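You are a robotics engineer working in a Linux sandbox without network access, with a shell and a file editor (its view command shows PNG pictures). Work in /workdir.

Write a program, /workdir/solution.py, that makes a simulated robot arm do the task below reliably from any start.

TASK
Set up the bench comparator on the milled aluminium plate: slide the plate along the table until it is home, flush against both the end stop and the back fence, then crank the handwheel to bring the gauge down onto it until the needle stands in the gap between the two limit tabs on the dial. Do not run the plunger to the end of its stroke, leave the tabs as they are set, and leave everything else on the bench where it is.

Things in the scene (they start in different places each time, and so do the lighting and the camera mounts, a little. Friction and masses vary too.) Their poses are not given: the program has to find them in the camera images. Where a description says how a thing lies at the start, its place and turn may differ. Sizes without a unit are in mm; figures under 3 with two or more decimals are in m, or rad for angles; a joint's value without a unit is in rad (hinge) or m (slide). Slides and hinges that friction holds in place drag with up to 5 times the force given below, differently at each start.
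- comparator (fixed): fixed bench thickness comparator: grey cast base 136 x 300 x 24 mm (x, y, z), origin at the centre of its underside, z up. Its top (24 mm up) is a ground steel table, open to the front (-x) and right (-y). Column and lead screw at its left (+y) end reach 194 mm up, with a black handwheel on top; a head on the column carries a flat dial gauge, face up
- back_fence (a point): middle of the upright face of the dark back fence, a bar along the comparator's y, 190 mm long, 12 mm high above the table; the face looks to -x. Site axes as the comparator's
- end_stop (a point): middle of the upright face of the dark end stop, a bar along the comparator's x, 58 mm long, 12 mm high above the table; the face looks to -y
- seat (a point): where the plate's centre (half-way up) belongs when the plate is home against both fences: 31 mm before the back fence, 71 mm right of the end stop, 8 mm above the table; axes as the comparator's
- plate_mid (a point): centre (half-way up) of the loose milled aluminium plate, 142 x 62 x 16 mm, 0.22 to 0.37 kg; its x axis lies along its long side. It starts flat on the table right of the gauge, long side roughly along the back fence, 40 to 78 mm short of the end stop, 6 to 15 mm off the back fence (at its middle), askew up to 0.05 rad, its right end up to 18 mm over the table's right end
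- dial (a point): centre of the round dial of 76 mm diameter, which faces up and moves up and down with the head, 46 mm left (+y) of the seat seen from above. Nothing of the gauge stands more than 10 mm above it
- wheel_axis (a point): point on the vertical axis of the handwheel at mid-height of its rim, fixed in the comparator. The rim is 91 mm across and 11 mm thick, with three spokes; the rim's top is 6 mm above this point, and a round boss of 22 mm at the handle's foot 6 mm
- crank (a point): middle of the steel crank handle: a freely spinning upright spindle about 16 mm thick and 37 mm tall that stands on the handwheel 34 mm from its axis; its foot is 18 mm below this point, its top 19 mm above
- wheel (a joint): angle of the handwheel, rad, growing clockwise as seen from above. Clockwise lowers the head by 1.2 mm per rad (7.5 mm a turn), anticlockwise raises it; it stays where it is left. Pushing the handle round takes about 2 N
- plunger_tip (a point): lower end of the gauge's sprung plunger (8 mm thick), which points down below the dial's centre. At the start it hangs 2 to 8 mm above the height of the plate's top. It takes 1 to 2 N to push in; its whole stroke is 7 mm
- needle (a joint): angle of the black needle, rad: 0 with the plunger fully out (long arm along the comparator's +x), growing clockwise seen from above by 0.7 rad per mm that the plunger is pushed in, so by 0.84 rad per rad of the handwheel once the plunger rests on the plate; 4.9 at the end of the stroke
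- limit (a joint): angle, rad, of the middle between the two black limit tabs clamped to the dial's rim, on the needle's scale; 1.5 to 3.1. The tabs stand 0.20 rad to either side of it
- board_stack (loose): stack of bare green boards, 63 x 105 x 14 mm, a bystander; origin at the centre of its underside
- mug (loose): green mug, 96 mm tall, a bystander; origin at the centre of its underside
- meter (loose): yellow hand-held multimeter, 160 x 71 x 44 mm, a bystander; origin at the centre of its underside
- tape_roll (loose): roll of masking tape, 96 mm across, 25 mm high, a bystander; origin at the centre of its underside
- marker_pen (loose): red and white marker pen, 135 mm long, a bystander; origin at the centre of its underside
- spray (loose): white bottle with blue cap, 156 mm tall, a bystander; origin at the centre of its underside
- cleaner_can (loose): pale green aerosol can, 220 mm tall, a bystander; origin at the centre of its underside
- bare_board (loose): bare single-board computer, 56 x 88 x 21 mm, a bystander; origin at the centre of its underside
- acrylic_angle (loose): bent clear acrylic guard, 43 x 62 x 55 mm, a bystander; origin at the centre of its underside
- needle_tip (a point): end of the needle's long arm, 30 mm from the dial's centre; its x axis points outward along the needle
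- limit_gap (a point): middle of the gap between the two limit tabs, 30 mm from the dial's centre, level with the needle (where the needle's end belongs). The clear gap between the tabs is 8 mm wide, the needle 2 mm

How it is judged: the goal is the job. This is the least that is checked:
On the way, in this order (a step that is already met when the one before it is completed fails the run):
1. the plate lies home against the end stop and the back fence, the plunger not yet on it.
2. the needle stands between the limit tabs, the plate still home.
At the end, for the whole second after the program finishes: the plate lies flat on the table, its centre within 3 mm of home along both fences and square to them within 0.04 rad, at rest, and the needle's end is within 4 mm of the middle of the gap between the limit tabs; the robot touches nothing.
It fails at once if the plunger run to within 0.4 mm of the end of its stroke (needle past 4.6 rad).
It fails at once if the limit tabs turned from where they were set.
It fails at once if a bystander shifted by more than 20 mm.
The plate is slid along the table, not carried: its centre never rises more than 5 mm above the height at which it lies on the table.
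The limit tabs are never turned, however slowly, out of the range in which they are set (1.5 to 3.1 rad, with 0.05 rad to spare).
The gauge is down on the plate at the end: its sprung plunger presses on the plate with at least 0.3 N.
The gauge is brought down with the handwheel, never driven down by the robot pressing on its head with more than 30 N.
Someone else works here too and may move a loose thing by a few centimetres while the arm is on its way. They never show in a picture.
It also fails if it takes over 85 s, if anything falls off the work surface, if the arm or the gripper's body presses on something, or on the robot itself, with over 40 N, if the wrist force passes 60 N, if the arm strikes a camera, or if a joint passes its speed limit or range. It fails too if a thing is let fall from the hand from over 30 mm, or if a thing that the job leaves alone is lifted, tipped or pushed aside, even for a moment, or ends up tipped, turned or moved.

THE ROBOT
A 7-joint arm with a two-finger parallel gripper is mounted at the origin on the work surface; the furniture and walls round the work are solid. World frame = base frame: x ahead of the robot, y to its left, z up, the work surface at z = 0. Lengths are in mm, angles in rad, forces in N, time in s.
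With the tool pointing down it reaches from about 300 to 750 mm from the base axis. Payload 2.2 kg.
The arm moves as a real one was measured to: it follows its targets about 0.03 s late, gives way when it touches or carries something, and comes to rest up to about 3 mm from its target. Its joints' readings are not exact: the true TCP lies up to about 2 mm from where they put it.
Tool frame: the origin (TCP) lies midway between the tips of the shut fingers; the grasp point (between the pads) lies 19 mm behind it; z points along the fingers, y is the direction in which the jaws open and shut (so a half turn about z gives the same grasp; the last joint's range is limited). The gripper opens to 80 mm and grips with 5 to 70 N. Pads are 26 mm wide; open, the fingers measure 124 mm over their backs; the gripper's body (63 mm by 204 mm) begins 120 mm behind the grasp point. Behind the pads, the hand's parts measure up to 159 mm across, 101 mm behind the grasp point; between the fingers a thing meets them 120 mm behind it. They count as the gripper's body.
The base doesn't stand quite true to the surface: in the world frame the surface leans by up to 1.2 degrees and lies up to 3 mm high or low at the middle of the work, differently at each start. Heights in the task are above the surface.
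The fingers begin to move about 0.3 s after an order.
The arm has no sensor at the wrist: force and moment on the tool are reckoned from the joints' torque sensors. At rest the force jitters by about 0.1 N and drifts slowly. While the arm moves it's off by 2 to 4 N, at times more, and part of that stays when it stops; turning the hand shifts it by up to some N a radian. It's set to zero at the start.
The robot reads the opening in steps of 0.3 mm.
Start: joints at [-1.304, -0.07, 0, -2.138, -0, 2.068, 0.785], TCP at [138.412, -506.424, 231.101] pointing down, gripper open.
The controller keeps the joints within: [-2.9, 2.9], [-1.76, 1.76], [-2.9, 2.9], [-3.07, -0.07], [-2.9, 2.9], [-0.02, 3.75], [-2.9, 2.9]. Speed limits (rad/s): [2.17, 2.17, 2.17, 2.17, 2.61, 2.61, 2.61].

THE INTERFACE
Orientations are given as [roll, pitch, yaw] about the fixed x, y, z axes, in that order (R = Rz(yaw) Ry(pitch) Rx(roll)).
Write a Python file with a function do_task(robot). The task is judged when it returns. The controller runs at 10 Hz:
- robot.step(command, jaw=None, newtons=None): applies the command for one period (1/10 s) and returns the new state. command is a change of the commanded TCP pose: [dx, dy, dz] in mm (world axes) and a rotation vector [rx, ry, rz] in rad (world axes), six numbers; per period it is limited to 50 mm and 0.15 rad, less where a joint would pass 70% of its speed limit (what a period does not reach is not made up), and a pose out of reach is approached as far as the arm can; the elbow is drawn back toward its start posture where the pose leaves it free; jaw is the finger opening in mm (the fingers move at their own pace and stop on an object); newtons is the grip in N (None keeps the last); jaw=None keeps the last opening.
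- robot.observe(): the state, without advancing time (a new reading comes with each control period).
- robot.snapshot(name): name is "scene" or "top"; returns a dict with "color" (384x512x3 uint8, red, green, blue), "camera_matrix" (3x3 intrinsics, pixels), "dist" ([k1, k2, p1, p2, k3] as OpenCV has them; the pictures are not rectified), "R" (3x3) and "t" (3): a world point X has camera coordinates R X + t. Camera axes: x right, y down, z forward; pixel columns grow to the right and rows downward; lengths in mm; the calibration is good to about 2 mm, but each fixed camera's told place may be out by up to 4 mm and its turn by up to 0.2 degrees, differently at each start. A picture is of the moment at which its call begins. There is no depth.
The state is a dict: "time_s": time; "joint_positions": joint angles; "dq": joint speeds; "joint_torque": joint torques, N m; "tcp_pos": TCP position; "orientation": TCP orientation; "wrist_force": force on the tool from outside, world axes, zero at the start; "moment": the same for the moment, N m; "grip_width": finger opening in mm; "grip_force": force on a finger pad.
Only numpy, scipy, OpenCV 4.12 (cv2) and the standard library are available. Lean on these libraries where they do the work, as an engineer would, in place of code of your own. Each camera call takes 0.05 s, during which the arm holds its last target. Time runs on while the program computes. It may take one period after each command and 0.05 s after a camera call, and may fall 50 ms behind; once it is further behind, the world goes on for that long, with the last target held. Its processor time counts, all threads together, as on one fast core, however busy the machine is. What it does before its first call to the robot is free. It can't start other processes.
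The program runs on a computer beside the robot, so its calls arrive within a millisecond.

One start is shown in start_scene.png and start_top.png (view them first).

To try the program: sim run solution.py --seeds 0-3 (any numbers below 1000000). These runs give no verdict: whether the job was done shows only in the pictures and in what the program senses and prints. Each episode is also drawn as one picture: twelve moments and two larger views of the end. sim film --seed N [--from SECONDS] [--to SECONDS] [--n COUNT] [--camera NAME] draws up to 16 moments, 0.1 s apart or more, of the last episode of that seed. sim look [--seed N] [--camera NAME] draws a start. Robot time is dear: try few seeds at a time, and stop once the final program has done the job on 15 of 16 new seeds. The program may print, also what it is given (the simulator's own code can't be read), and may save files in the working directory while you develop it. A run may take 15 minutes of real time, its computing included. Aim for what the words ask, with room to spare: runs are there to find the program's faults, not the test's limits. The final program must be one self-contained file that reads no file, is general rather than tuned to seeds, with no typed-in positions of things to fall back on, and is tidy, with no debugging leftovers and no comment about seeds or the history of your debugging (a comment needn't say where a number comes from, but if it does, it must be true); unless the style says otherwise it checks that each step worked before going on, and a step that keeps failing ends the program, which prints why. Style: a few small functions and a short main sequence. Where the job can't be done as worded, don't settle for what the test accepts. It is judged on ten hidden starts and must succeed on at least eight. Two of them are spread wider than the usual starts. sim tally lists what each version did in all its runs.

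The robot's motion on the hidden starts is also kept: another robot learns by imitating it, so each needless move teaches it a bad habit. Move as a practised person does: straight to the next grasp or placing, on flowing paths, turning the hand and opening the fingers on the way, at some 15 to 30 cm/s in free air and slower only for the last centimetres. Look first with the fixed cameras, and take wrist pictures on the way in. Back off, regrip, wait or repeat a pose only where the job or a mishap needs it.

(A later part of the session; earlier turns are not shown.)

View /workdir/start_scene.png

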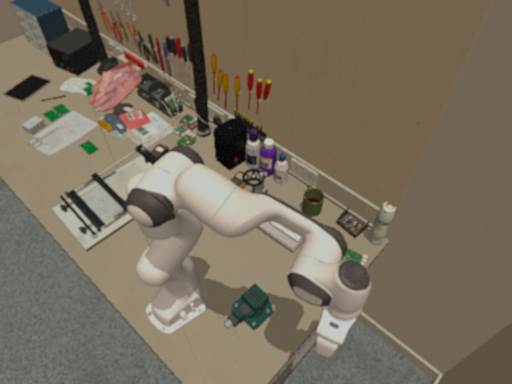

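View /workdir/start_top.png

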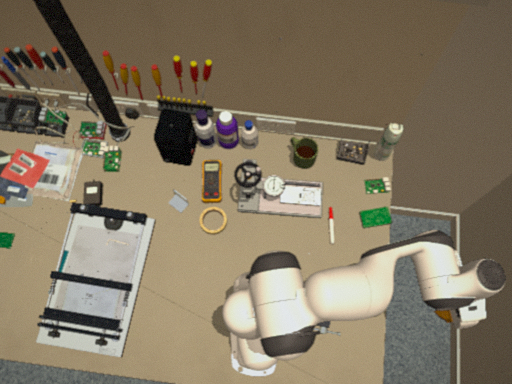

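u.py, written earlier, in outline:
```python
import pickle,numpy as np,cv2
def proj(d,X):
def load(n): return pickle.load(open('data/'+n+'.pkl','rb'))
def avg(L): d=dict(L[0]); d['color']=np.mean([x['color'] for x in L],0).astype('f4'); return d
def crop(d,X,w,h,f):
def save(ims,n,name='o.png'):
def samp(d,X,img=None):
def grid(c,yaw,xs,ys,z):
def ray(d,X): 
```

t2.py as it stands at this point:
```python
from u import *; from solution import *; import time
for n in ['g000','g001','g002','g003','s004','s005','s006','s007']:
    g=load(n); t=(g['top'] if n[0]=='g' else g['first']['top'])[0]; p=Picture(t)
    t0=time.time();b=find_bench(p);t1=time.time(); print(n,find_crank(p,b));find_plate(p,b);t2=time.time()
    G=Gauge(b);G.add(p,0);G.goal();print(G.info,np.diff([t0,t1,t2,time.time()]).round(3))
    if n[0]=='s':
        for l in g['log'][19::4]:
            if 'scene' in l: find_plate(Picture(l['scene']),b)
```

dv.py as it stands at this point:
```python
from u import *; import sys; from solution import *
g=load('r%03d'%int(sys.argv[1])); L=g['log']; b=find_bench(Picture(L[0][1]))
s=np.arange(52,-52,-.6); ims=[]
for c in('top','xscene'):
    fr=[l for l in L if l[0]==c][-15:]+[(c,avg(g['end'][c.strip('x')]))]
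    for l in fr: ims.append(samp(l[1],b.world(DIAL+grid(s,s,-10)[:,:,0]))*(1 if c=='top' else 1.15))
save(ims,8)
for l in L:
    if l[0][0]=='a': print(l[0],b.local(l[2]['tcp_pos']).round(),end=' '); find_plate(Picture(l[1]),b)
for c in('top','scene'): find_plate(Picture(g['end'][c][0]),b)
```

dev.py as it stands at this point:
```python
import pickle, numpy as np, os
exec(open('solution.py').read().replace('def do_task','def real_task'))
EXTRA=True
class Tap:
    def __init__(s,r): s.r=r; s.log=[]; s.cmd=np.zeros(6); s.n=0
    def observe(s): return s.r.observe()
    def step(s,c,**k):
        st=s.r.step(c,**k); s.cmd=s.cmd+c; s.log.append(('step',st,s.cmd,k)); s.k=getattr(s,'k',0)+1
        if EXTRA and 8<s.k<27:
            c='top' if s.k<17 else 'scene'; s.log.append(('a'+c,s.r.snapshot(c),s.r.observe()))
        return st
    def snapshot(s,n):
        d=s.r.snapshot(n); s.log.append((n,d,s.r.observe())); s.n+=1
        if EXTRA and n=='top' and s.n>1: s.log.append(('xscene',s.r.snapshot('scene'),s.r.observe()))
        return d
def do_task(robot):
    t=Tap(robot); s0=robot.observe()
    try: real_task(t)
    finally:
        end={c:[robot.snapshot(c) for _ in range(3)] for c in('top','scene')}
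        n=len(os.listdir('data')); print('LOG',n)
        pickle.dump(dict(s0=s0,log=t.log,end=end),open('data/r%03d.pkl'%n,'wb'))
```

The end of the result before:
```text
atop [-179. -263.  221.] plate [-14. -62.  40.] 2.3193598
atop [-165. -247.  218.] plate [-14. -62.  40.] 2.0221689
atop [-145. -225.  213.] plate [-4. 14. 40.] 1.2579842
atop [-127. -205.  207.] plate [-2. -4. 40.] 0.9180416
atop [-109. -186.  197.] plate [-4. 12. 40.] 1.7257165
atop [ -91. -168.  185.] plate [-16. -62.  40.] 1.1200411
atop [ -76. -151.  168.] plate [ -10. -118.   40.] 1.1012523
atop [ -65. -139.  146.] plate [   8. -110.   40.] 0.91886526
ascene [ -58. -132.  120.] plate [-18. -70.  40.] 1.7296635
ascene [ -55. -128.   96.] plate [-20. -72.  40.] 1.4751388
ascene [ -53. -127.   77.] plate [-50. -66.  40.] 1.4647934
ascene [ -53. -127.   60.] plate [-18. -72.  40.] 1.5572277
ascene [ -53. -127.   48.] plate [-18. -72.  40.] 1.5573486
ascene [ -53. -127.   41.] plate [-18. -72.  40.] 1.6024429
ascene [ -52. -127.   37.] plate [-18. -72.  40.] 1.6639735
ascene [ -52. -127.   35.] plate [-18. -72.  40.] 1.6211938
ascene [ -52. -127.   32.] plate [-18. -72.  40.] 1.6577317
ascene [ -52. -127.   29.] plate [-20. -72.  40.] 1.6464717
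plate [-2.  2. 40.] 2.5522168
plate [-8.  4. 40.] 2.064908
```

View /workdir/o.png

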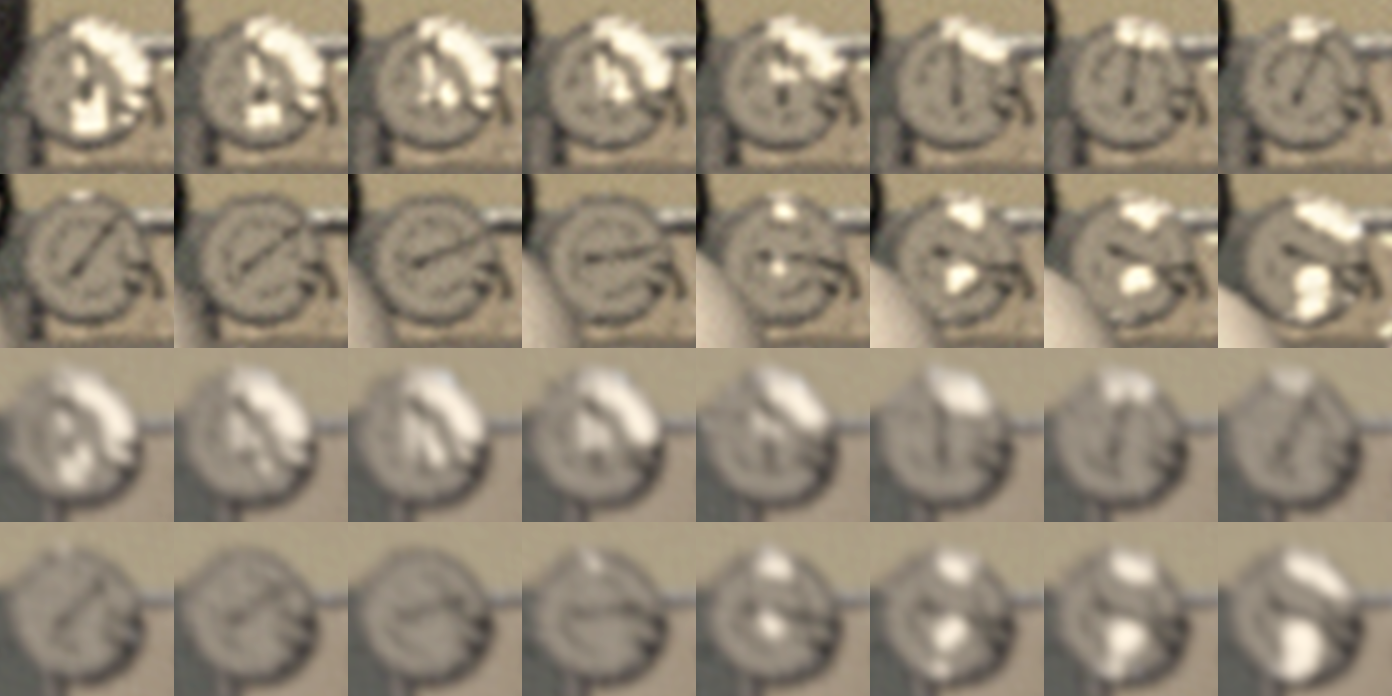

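```bash
cd /workdir; cat > solution.py <<'E'
"""Slide the plate home on the bench comparator, then crank the gauge down to its limit tabs.

Lengths in mm, angles in rad, forces in N. Bench coordinates have the comparator's axes and
their origin on the work surface under the seat.
"""
import cv2
import numpy as np
from scipy.interpolate import BPoly, interp1d
from scipy.spatial.distance import cdist

UP = np.array([0.0, 0.0, 1.0])

# The comparator, in bench coordinates.
TABLE_Z, PLATE_Z = 24.0, 40.0
WHEEL = np.array([-14.5, 130.5, 207.0])
DIAL = np.array([0.0, 46.0, 88.0])
CRANK_RADIUS = 34.0
HEAD_PER_RAD, NEEDLE_PER_RAD = 1.2, 0.84

# The open hand sits askew round the plate's front right corner, one finger on either side of it.
PUSH_YAW, PUSH_JAW = 0.52, 66.0
PUSH_TCP = np.array([-27.0, -48.0, 0.0])  # from the plate's centre, with both fingers touching
LANDING = PUSH_TCP + [-15.0, -16.0, 0.0]
CRANK_JAW, GRIP = 48.0, 20.0


class Failure(Exception):
    """A step of the job did not work."""


def heading(angle):
    return np.stack([np.cos(angle), np.sin(angle), np.zeros_like(angle)], -1)


def plane(xs, ys, z):
    return np.stack(np.meshgrid(xs, ys, float(z), indexing="ij"), -1)[:, :, 0]


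def peak(scores):
    return np.unravel_index(scores.argmax(), scores.shape)


def rotation(yaw):
    return cv2.Rodrigues(yaw * UP)[0]


class Bench:
    """The comparator's frame, set by the handwheel's centre and the comparator's yaw."""

    def __init__(self, wheel, yaw):
        self.yaw, self.axes = yaw, rotation(yaw)
        self.origin = wheel - self.axes @ WHEEL

    def world(self, points):
        return self.origin + points @ self.axes.T

    def local(self, points):
        return (points - self.origin) @ self.axes


class Picture:
    """A camera picture whose log brightness can be read at world points."""

    def __init__(self, shot):
        self.shot = shot
        self.grey = np.log(shot["color"].mean(2, dtype=np.float32) + 10)

    def pixels(self, points):
        shot, matrix = self.shot, self.shot["camera_matrix"]
        rays = points @ shot["R"].T + shot["t"]
        xy = rays[..., :2] / rays[..., 2:]
        xy *= 1 + shot["dist"][0] * (xy ** 2).sum(-1, keepdims=True)
        return xy * np.diag(matrix)[:2] + matrix[:2, 2]

    def at(self, points):
        pixels = self.pixels(points).reshape(-1, points.shape[-2], 2).astype(np.float32)
        return cv2.remap(self.grey, pixels, None, cv2.INTER_CUBIC).reshape(points.shape[:-1])


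def find_wheel(picture):
    """World position of the handwheel's centre, from its black rim."""
    view = plane(np.arange(220, 800, 3), np.arange(-400, 450, 3), WHEEL[2])
    ring = abs(3 * np.hypot(*np.mgrid[-17:18, -17:18]) - 40.5) > 5
    match = cv2.matchTemplate(picture.at(view), ring.astype(np.float32), cv2.TM_CCOEFF_NORMED)
    near = np.arange(-4, 4.1, 0.5)
    centres = view[17:, 17:][peak(match)] + plane(near, near, 0).reshape(-1, 1, 3)
    out = heading(np.linspace(0, 2 * np.pi, 60, endpoint=False))
    rim = np.tanh(2 * (picture.at(centres + 50 * out) - picture.at(centres + 41 * out))).mean(1)
    print('wheel', match.max(), rim.max())
    if rim.max() < 0.5:
        raise Failure("the handwheel is not to be seen")
    return centres[rim.argmax(), 0]


def find_bench(picture):
    """Turn the frame about the handwheel until the base's front edge and the fence line up."""
    wheel = find_wheel(picture)
    front = plane(np.arange(-100, -68, 1.5), np.arange(-125, 155, 8), TABLE_Z)
    fence = plane(np.arange(27, 60, 1.5), np.arange(-115, -10, 4), TABLE_Z + 8)

    def sharpness(bench):
        return sum((np.diff(picture.at(bench.world(s)).mean(1)) ** 2).sum() for s in (front, fence))

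    return max((Bench(wheel, yaw) for yaw in np.arange(-0.8, 0.8, 0.005)), key=sharpness)


def find_crank(picture, bench):
    """Bearings of the three spokes, first the one where the bright handle hides the black wheel."""
    bearings = np.linspace(0, 2 * np.pi, 360, endpoint=False).reshape(3, -1)
    spokes = bench.world(WHEEL + np.arange(14, 34, 2)[:, None] * heading(bearings[..., None]))
    darkest = picture.at(spokes).mean((0, 2)).argmin()
    black = np.vstack([*spokes[:, darkest], *bench.world(WHEEL + 41 * heading(bearings[:, ::4]))])

    def shine(bearing):
        spindle = WHEEL + CRANK_RADIUS * heading(bearing) + np.outer(range(20, 46, 4), UP)
        distance = cdist(picture.pixels(black), picture.pixels(bench.world(spindle))).min(1)
        return picture.at(black[distance.argsort()[:5]]).mean()

    print('crank', np.round([shine(b) for b in bearings[:, darkest]], 2))
    return sorted(bearings[:, darkest], key=shine, reverse=True)


def find_landing(picture, bench):
    """Where the hand lands beside the plate, or None if the plate is not clearly seen.

    The plate is told by its front, back and right edges and the dark slot in its middle.
    """
    view = plane(np.arange(-100, 61, 2), np.arange(-200, 91, 2), PLATE_Z)
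    found = []
    for skew in np.arange(-0.2, 0.21, 0.05):
        image = picture.at(bench.world(view @ rotation(skew).T))
        rise = [np.tanh(6 * (np.roll(image, -2, a) - np.roll(image, 2, a))) for a in (0, 1)]
        slot = np.tanh(6 * (np.minimum(np.roll(image, 3, 1), np.roll(image, -3, 1)) - image))
        sides, end = cv2.blur(rise[0], (61, 1)), cv2.blur(rise[1], (1, 27))
        score = (np.roll(sides, 15, 0) - np.roll(sides, -15, 0) + np.roll(end, 35, 1)
                 + cv2.blur(slot, (1, 7)))[20:-20, 40:-40]
        centre = view[20:, 40:][peak(score)] - PLATE_Z * UP
        found.append((score.max(), rotation(skew) @ (centre + LANDING)))
    score, landing = max(found, key=lambda item: item[0])
    print('plate', score.round(2), landing.round(1))
    return landing if score > 2.3 else None


class Gauge:
    """Pools pictures of the dial, which is too small and too shadowed to read from one.

    Each picture votes for the tabs' angle and for the turn of the wheel at which the plunger
    meets the plate, for every place the dial's centre may have in that camera.
    """

    PITCH = 0.025
    ANGLES = np.arange(0, 3.6, PITCH)
    TOUCHES = np.arange(9, 0.5, -0.02)
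    SLACK = {"top": 6, "scene": 11}

    def __init__(self, bench):
        self.bench = bench
        self.touch_votes, self.gap_votes = {}, {}

    def dark_line(self, image, slack, angles, radii, flank):
        """How much darker than its flanks a radial line is, for each centre and angle."""
        centres = np.mgrid[-slack:slack + 1, -slack:slack + 1].reshape(2, -1).T + 50
        along = heading(-angles[:, None]) * np.c_[radii]
        across = heading(np.pi / 2 - angles[:, None]) * flank
        middle, left, right = (
            cv2.remap(image, np.float32(centres[:, None]) + np.float32(p.reshape(-1, 3)[:, 1::-1]),
                      None, cv2.INTER_LINEAR) for p in (along, along + across, along - across))
        darkness = np.tanh(5 * (np.minimum(left, right) - middle)).clip(0)
        return darkness.reshape(len(centres), len(angles), -1).mean(2)

    def add(self, camera, picture, turned):
        span = np.arange(-50, 51)
        image = picture.at(self.bench.world(DIAL + plane(span, span, -HEAD_PER_RAD * turned)))
        slack = self.SLACK[camera]
        needle = self.dark_line(image, slack, self.ANGLES, [-9, 6, 11, 16, 22, 27], 4.5)
        self.limits = self.ANGLES[abs(self.ANGLES - 2.3) < 0.9]
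        tabs = [self.dark_line(image, slack, self.limits + s, [27, 30, 33], 5.5) for s in (-0.2, 0.2)]
        expected = np.rint(NEEDLE_PER_RAD * (turned - self.TOUCHES) / self.PITCH).astype(int)
        votes = needle.take(expected, 1, mode="clip")
        self.touch_votes[camera] = 0.9 * self.touch_votes.get(camera, 0) + votes
        self.gap_votes[camera] = 0.95 * self.gap_votes.get(camera, 0) + np.minimum(*tabs)

    def goal(self):
        """The turn of the wheel at which the needle stands midway between the tabs."""
        touch = gap = 0
        self.info = []
        for camera, touch_votes in self.touch_votes.items():
            gap_votes = self.gap_votes[camera]
            centre = (touch_votes.max(1) + 0.5 * gap_votes.max(1)).argmax()
            touch, gap = touch + touch_votes[centre], gap + gap_votes[centre]
            n = self.SLACK[camera]
            self.info.append((np.array(divmod(centre, 2 * n + 1)) - n, np.round([self.TOUCHES[touch_votes[centre].argmax()], self.limits[gap_votes[centre].argmax()], touch_votes[centre].max(), gap_votes[centre].max()], 2)))
        return self.TOUCHES[touch.argmax()] + self.limits[gap.argmax()] / NEEDLE_PER_RAD


class Arm:
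    """Moves the downward-pointing hand in bench coordinates."""

    def __init__(self, robot, bench):
        self.robot, self.bench = robot, bench
        self.read(robot.observe())
        self.target, self.yaw = self.pos, self.state["orientation"][2] - bench.yaw
        self.jaw = PUSH_JAW

    def read(self, state):
        self.state = state
        self.pos = self.bench.local(state["tcp_pos"])
        self.force = state["wrist_force"] @ self.bench.axes

    def look(self, camera):
        return Picture(self.robot.snapshot(camera))

    def step(self, target, turn=0.0):
        move = self.bench.axes @ (target - self.target)
        self.read(self.robot.step([*move, 0, 0, turn], jaw=self.jaw, newtons=GRIP))
        self.target, self.yaw = target, self.yaw + turn

    def curve(self, *points, speed=280.0):
        """Targets, one a period, that ease along the Bezier curve with these control points."""
        curve = BPoly(np.array([self.target, *points])[:, None], [0, 1])(np.linspace(0, 1, 100))
        arc = np.r_[0, np.linalg.norm(np.diff(curve, axis=0), axis=1).cumsum()]
        ticks = np.arange(1, int(10 * arc[-1] / speed) + 6)
        done = np.minimum(1, np.minimum(ticks / 4, ticks[::-1] / 7)).cumsum()
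        return interp1d(arc / arc[-1], curve, axis=0)(done / done[-1])

    def glide(self, *points):
        for target in self.curve(*points):
            self.step(target)


def approach_plate(arm, landing):
    """Swing to just above the landing place, with a last look at the plate on the way."""
    hover = landing + (TABLE_Z + 12) * UP
    lead = arm.target + 0.7 * (hover - arm.target) * [1, 1, 0]
    path = arm.curve(lead, hover + 170 * UP, hover + 90 * UP, hover)
    turns = np.sin(np.linspace(0.2, 1.3 * np.pi, len(path))).clip(0)
    turns *= (PUSH_YAW - arm.yaw) / turns.sum()
    last_look = np.argmax(path[:, 2] < 175)
    moved = shift = np.zeros(3)
    for i, (target, turn) in enumerate(zip(path, turns)):
        if i == last_look:
            seen = find_landing(arm.look("scene"), arm.bench)
            if seen is not None and 10 < np.linalg.norm(seen - landing) < 60:
                moved = seen - landing
        shift = shift + 0.4 * (moved - shift)
        arm.step(target + shift, turn)
        if arm.force[2] > 10:
            break


def touch_down(arm):
    """Lower the fingers until they touch; the height there, or None if it is not the table's."""
    while arm.force[2] < 6 and arm.pos[2] > TABLE_Z - 14:
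        arm.step(arm.target - 3 * UP)
    print('touch', arm.pos.round(1), arm.force.round(1))
    return arm.pos[2] if arm.force[2] >= 6 and arm.pos[2] < TABLE_Z + 7 else None


def push_home(arm, table):
    """Press the plate lightly to the fence and slide it along; tell whether it stalled at home."""
    arm.step(np.r_[arm.target[:2] + 3, table + 5])
    free = arm.force
    for _ in range(60):
        load, before = (free - arm.force)[:2], arm.pos
        arm.step(arm.target + [*np.clip(0.5 * ([7, 16] - load), -2, [4, 6]), 0])
        stalled = (load > [4, 11]).all() and np.linalg.norm(arm.pos - before) < 0.6
        if stalled or (arm.pos - PUSH_TCP)[:2].max() > 12:
            break
    print('home', (arm.pos - PUSH_TCP).round(1))
    return stalled and abs(arm.pos - PUSH_TCP)[:2].max() < 12


def seat_plate(arm, landing):
    """Slide the plate home and return the height at which the table was felt."""
    for _ in range(3):
        if landing is None:
            raise Failure("the plate is not to be seen")
        approach_plate(arm, landing)
        table = touch_down(arm)
        home = table is not None and push_home(arm, table)
        arm.step(arm.pos + [-2, -2, 0])
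        if home:
            return table
        arm.glide(arm.target + [-10, -20, 150], np.array([-30.0, -150.0, 280.0]))
        landing = find_landing(arm.look("scene"), arm.bench)
    raise Failure("the plate would not go home")


def grasp_crank(arm, bearings, table):
    """Arc over the wheel and take the handle from above; return the bearing at which it stood."""
    for bearing in bearings:
        handle = WHEEL + CRANK_RADIUS * heading(bearing) + (table - TABLE_Z + 20) * UP
        above = np.r_[arm.target[:2], 310]
        rise = [arm.target + [-15, -25, 30], above + [0, -20, 0]] if arm.target[2] < WHEEL[2] else []
        path = arm.curve(*rise, above, handle + 95 * UP, handle + 70 * UP, handle)
        for i, target in enumerate(path):
            if i > 2:
                arm.jaw = CRANK_JAW if i < len(path) - 3 else 0
            arm.step(target)
            if arm.force[2] > 15:
                break
        for _ in range(12):
            arm.step(arm.target)
            if arm.state["grip_force"] > GRIP / 2 or arm.state["grip_width"] < 5:
                break
        if 9 < arm.state["grip_width"] < 20:
            return bearing
        let_go(arm)
    raise Failure("the crank handle could not be grasped")


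def crank_to_limit(arm, gauge, bearing):
    """Turn the handle clockwise, watching the dial, until the needle stands between the tabs."""
    axis = arm.pos - CRANK_RADIUS * heading(bearing)
    axis[2] = arm.target[2]
    ordered = turned = 0.0
    left = np.inf
    for i in range(80):
        ordered += np.clip(0.5 * left, -0.1, min(0.3, 0.1 * (i + 1)))
        arm.step(axis + CRANK_RADIUS * heading(bearing - ordered))
        x, y, _ = rotation(ordered - bearing) @ (arm.pos - axis)
        turned = ordered - np.arctan2(y, x)
        if arm.state["grip_width"] < 9 or abs(turned - ordered) > 0.7:
            raise Failure("the handle slipped from the fingers or the wheel is stuck")
        camera = ("top", "scene")[i % 2]
        gauge.add(camera, arm.look(camera), turned)
        left = gauge.goal() - turned
        if abs(left) < 0.025:
            print('done', turned, left, gauge.info)
            return
    raise Failure("the needle did not come to rest between the tabs")


def let_go(arm):
    arm.jaw = CRANK_JAW
    for _ in range(10):
        arm.step(arm.target)
        if arm.state["grip_width"] > 19:
            break
    arm.glide(arm.target + 50 * UP)


def do_task(robot):
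    try:
        picture = Picture(robot.snapshot("top"))
        bench = find_bench(picture)
        bearings = find_crank(picture, bench)
        landing = find_landing(picture, bench)
        gauge = Gauge(bench)
        gauge.add("top", picture, 0.0)
        arm = Arm(robot, bench)
        table = seat_plate(arm, landing)
        bearing = grasp_crank(arm, bearings, table)
        crank_to_limit(arm, gauge, bearing)
        let_go(arm)
    except Failure as failure:
        print("Stopped:", failure)
E
cat > clr.py <<'E'
from solution import *
class A(Arm):
    def __init__(s,t): s.target=t
j=np.array([np.sin(.52),-np.cos(.52),0]); n=np.array([np.cos(.52),np.sin(.52),0])
worst=[]
for b in np.arange(0,6.28,.3):
    arm=A(PUSH_TCP+[-2,-2,27]); handle=WHEEL+34*heading(b)+18*UP; above=np.r_[arm.target[:2],310]
    path=arm.curve(arm.target+[-15,-25,30],above+[0,-20,0],above,handle+95*UP,handle+70*UP,handle)
    path=interp1d(np.arange(len(path)),path,axis=0)(np.arange(0,len(path)-1,.2))
    rim=WHEEL+45*heading(np.arange(0,6.28,.1))+6*UP; hd=np.array([WHEEL+34*heading(b)+8*heading(a)+z*UP for a in np.arange(0,6.28,.5) for z in(20,30,45)])
    dial=DIAL+41*heading(np.arange(0,6.28,.1))
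    dm=[]
    for p in path:
        w=33 if p[2]<170 else 24
        f=np.array([p+s*(w+t*(6+.3*z))*j+u*n+z*UP for s in(-1,1) for t in(0,.5,1) for u in(-13,0,13) for z in range(0,120,6)])
        body=np.array([p+a*j+u*n+z*UP for a in range(-102,103,6) for u in(-32,0,32) for z in(139,160,180,200)])
        dm.append([cdist(f,rim).min(),cdist(f,hd).min(),cdist(f,dial).min(),cdist(body,np.r_[rim,hd]).min()])
    worst.append(np.r_[b,np.min(dm,0),path[:,2].max(),len(path)/5])
print(np.round(worst,1))
E
python3 clr.py
cat > t2.py <<'E'
from u import *; from solution import *; import time
g=load('r009'); L=g['log']; p=Picture(L[0][1]); b=find_bench(p); G=Gauge(b)
t=time.time();find_landing(p,b);print(time.time()-t)
for c in('top','scene'):
    t=time.time();G.add(c,p,0.);G.goal();print(time.time()-t)
E
OMP_NUM_THREADS=1 python3 t2.py
```

```text
[[  0.   12.8  15.   24.   43.6 297.4  20. ]
 [  0.3  13.   14.9  24.   43.6 297.4  20. ]
 [  0.6  12.9  14.8  24.1  43.7 297.3  20. ]
 [  0.9  12.9  14.6  23.9  43.5 297.   21. ]
 [  1.2  13.   14.5  23.9  43.5 297.   21. ]
 [  1.5  14.9  14.4  24.   43.5 297.   21. ]
 [  1.8  17.5  14.4  23.9  43.5 297.   21. ]
 [  2.1  18.2  14.4  23.9  43.5 297.   21. ]
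 [  2.4  17.3  14.4  24.   43.7 297.3  20. ]
 [  2.7  14.8  14.4  24.   43.6 297.3  20. ]
 [  3.   13.   14.4  24.   43.6 297.4  20. ]
 [  3.3  12.8  14.5  23.9  43.5 297.4  20. ]
 [  3.6  12.9  14.7  24.   43.7 297.4  19. ]
 [  3.9  12.9  14.8  24.   43.6 297.4  19. ]
 [  4.2  12.9  14.9  24.   43.6 297.3  19. ]
 [  4.5  13.9  15.   24.   43.6 297.3  19. ]
 [  4.8  16.2  15.   24.   43.6 297.3  19. ]
 [  5.1  18.3  15.1  24.   43.6 297.3  19. ]
 [  5.4  18.2  15.1  24.   43.6 297.4  19. ]
 [  5.7  15.9  15.1  24.1  43.7 297.4  19. ]
 [  6.   13.8  15.   23.9  43.5 297.4  20. ]]
wheel 0.55455047 0.95870113
plate 3.66 [ -51.6 -128.7    0. ]
0.008659601211547852
0.006309986114501953
0.016527414321899414
```

```bash
cd /workdir; python3 - <<'E'
s=open('solution.py').read()
s=s.replace("    while arm.force[2] < 6 and arm.pos","    contact = min(arm.force[2], 4) + 5\n    while arm.force[2] < contact and arm.pos").replace("arm.force[2] >= 6 and","arm.force[2] >= contact and")
open('solution.py','w').write(s)
s=open('dev.py').read()
s=s.replace("        if EXTRA and n=='top' and s.n>1: s.log.append(('xscene',s.r.snapshot('scene'),s.r.observe()))\n","").replace("8<s.k<27","9<s.k<20").replace("'top' if s.k<17 else 'scene'","'scene'")
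open('dev.py','w').write(s)
E
sim run dev.py --seeds 10-13
cat > dv.py <<'E'
from u import *; import sys,io,contextlib; from solution import *
s=np.arange(50,-50,-.4); ims=[]
for n in sys.argv[1:]:
    g=load('r%03d'%int(n)); L=g['log']
    with contextlib.redirect_stdout(io.StringIO()): b=find_bench(Picture(L[0][1]))
    print(n,b.origin.round(),round(b.yaw,2))
    for d in (L[0][1],avg(g['end']['top']),avg(g['end']['scene'])):
        im=samp(d,b.world(DIAL+plane(s,s,0 if d is L[0][1] else -8))); ims.append(im*240/np.percentile(im,95))
    ims.append(samp(avg(g['end']['scene']),b.world(plane(np.linspace(110,-110,250),np.linspace(100,-120,250),40))))
    for l in L:
        if l[0][0]=='a': print(l[0],b.local(l[2]['tcp_pos']).round(),end=' '); find_landing(Picture(l[1]),b)
save(ims,4 if len(ims)<=16 else 8)
E
python3 dv.py 10 11 12 13
```

View /workdir/o.png

```text
seed 10: ran (13.93 s, 0.08 s of it while the program computed)
  peaks (forces smoothed over 0.04 s; joint_speed as a share of its limit): {'wrist_N': 16.68, 'joint_speed': 0.45}
  printed:
    wheel 0.5676331 0.8622211
    crank [4.16 4.12 4.9 ]
    plate 3.86 [ -48. -122.    0.]
    plate 1.8 [ -40.4 -132.7    0. ]
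    touch [ -48.3 -122.3   24.1] [-0.1 -1.3  9.2]
    home [ 3.3 -0.8 28.8]
    done 6.689477698504147 -0.008525317551665523 [(array([0, 1]), array([4.3 , 2.02, 4.37, 7.97])), (array([6, 5]), array([4.3 , 1.98, 2.18, 2.74]))]
    LOG 10
seed 11: ran (21.93 s, 0.08 s of it while the program computed)
  peaks (forces smoothed over 0.04 s; joint_speed as a share of its limit): {'wrist_N': 15.92, 'joint_speed': 0.39}
  printed:
    wheel 0.6052642 0.95823175
    crank [3.87 4.62 3.85]
    plate 3.78 [ -50. -110.    0.]
    plate 2.11 [ -94. -134.    0.]
    touch [ -50.  -110.5   19.2] [ 0.5  2.1 10.3]
    home [14.1 -1.4 24.2]
    plate 2.51 [-38. -66.   0.]
    plate 2.37 [ -42.3 -124.     0. ]
    touch [ -42.2 -123.2   21. ] [-0.4  2.3  8.8]
    home [ 13.6 -32.5  26.6]
    plate 2.62 [-38. -66.   0.]
    plate 2.5 [-38. -66.   0.]
    touch [-38.1 -66.4  22. ] [-2.2  3.2  9.7]
    home [ 3.8  3.5 26.9]
    done 5.574718889722943 0.0019477769438589476 [(array([-1,  1]), array([2.68, 2.45, 4.15, 4.26])), (array([0, 3]), array([2.58, 1.5 , 1.65, 0.01]))]
    LOG 13
seed 12: ran (14.48 s, 0.08 s of it while the program computed)
  peaks (forces smoothed over 0.04 s; joint_speed as a share of its limit): {'wrist_N': 16.15, 'joint_speed': 0.4}
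  printed:
    wheel 0.58748364 0.8914675
    crank [3.91 3.94 4.27]
    plate 3.44 [ -52.6 -131.5    0. ]
    plate 2.3 [ -94.8 -133.4    0. ]
    touch [ -52.9 -131.8   25.1] [-1.  -0.1  8.6]
    home [ 4.3 -2.2 29.9]
    done 6.28441806267471 0.008439080182562897 [(array([0, 3]), array([2.8 , 2.85, 2.25, 1.92])), (array([-2,  3]), array([2.94, 2.85, 2.01, 2.52]))]
    LOG 11
seed 13: ran (14.47 s, 0.07 s of it while the program computed)
  peaks (forces smoothed over 0.04 s; joint_speed as a share of its limit): {'wrist_N': 18.01, 'joint_speed': 0.4}
  printed:
    wheel 0.62705874 0.8773245
    crank [4.17 4.17 4.55]
    plate 3.1 [ -57.4 -107.3    0. ]
    plate 1.92 [-99.7 -71.1   0. ]
    touch [ -57.7 -107.9   23.2] [ 2.8 -1.7  7. ]
    home [ 0.8  1.  28.2]
    done 6.503092023734729 -0.021901547544122657 [(array([ 0, -1]), array([2.88, 3.05, 4.02, 5.29])), (array([ 3, -5]), array([2.94, 3.03, 1.89, 2.39]))]
    LOG 12
seed 10 drawn, picture: /workdir/pics/film_14_10.png
seed 11 drawn, picture: /workdir/pics/film_14_11.png
seed 12 drawn, picture: /workdir/pics/film_14_12.png
seed 13 drawn, picture: /workdir/pics/film_14_13.png
4 run
10 [450. -90.   0.] -0.15
ascene [-125. -254.  217.] plate 1.77 [ -94.3 -123.4    0. ]
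ascene [-114. -236.  212.] plate 1.66 [-87.2 -98.5   0. ]
ascene [-100. -211.  206.] plate 1.87 [ -41.6 -128.2    0. ]
ascene [ -88. -189.  197.] plate 1.9 [ -46. -128.    0.]
ascene [ -76. -168.  184.] plate 1.99 [ -46. -122.    0.]
ascene [ -67. -153.  169.] plate 1.51 [ -39.3 -128.4    0. ]
ascene [ -57. -134.  144.] plate 1.72 [ -92. -128.    0.]
ascene [ -53. -128.  119.] plate 1.72 [ -94. -126.    0.]
ascene [ -50. -124.   95.] plate 1.65 [ -44. -120.    0.]
ascene [ -49. -122.   76.] plate 1.74 [ -44. -120.    0.]
11 [513.  -3.   0.] -0.19
ascene [-162. -351.  223.] plate 1.97 [ -85.1 -140.4    0. ]
ascene [-153. -331.  221.] plate 2.64 [ -93.1 -140.8    0. ]
ascene [-139. -305.  217.] plate 2.54 [ -94.8 -133.4    0. ]
ascene [-127. -281.  214.] plate 2.13 [ -98.9 -135.2    0. ]
ascene [-116. -256.  209.] plate 2.23 [ -96.9 -135.3    0. ]
ascene [-104. -232.  202.] plate 2.2 [ -96.9 -135.3    0. ]
ascene [ -92. -209.  193.] plate 2.36 [ -94.9 -135.4    0. ]
ascene [ -81. -187.  181.] plate 2.35 [ -50. -138.    0.]
ascene [ -72. -169.  167.] plate 2.15 [-100.6  -89.1    0. ]
ascene [ -63. -147.  144.] plate 2.72 [ -52.7 -133.5    0. ]
12 [478.   7.   0.] -0.17
ascene [-152. -340.  224.] plate 1.79 [ -95.5 -132.9    0. ]
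ascene [-144. -319.  221.] plate 1.91 [ -98.8 -133.2    0. ]
ascene [-132. -291.  217.] plate 2.32 [-100.4 -125.1    0. ]
ascene [-122. -266.  214.] plate 1.85 [ -95.5 -132.9    0. ]
ascene [-112. -240.  209.] plate 1.82 [-98. -86.   0.]
ascene [-102. -215.  202.] plate 2.18 [-102.5 -127.     0. ]
ascene [ -92. -190.  194.] plate 2.19 [-101.4 -105.1    0. ]
ascene [ -83. -167.  182.] plate 1.99 [-96. -84.   0.]
ascene [ -75. -149.  168.] plate 1.95 [-96. -64.   0.]
ascene [ -67. -126.  145.] plate 1.91 [ -58. -124.    0.]
13 [465. -81.   0.] -0.29
ascene [-106. -268.  218.] plate 2.27 [ -57.5 -109.3    0. ]
ascene [ -98. -247.  213.] plate 2.09 [ -94. -134.    0.]
ascene [ -88. -218.  207.] plate 2.23 [ -94. -134.    0.]
ascene [ -80. -193.  199.] plate 2.2 [ -94. -134.    0.]
ascene [ -72. -168.  187.] plate 2.22 [ -50. -112.    0.]
ascene [ -65. -150.  172.] plate 2.11 [ -94. -134.    0.]
ascene [ -58. -127.  148.] plate 2.07 [ -50. -110.    0.]
ascene [ -54. -118.  123.] plate 2.14 [ -52.  -117.4    0. ]
ascene [ -52. -113.   98.] plate 1.97 [ -58.3 -104.5    0. ]
ascene [ -51. -111.   78.] plate 2.1 [ -57.  -106.8    0. ]
```

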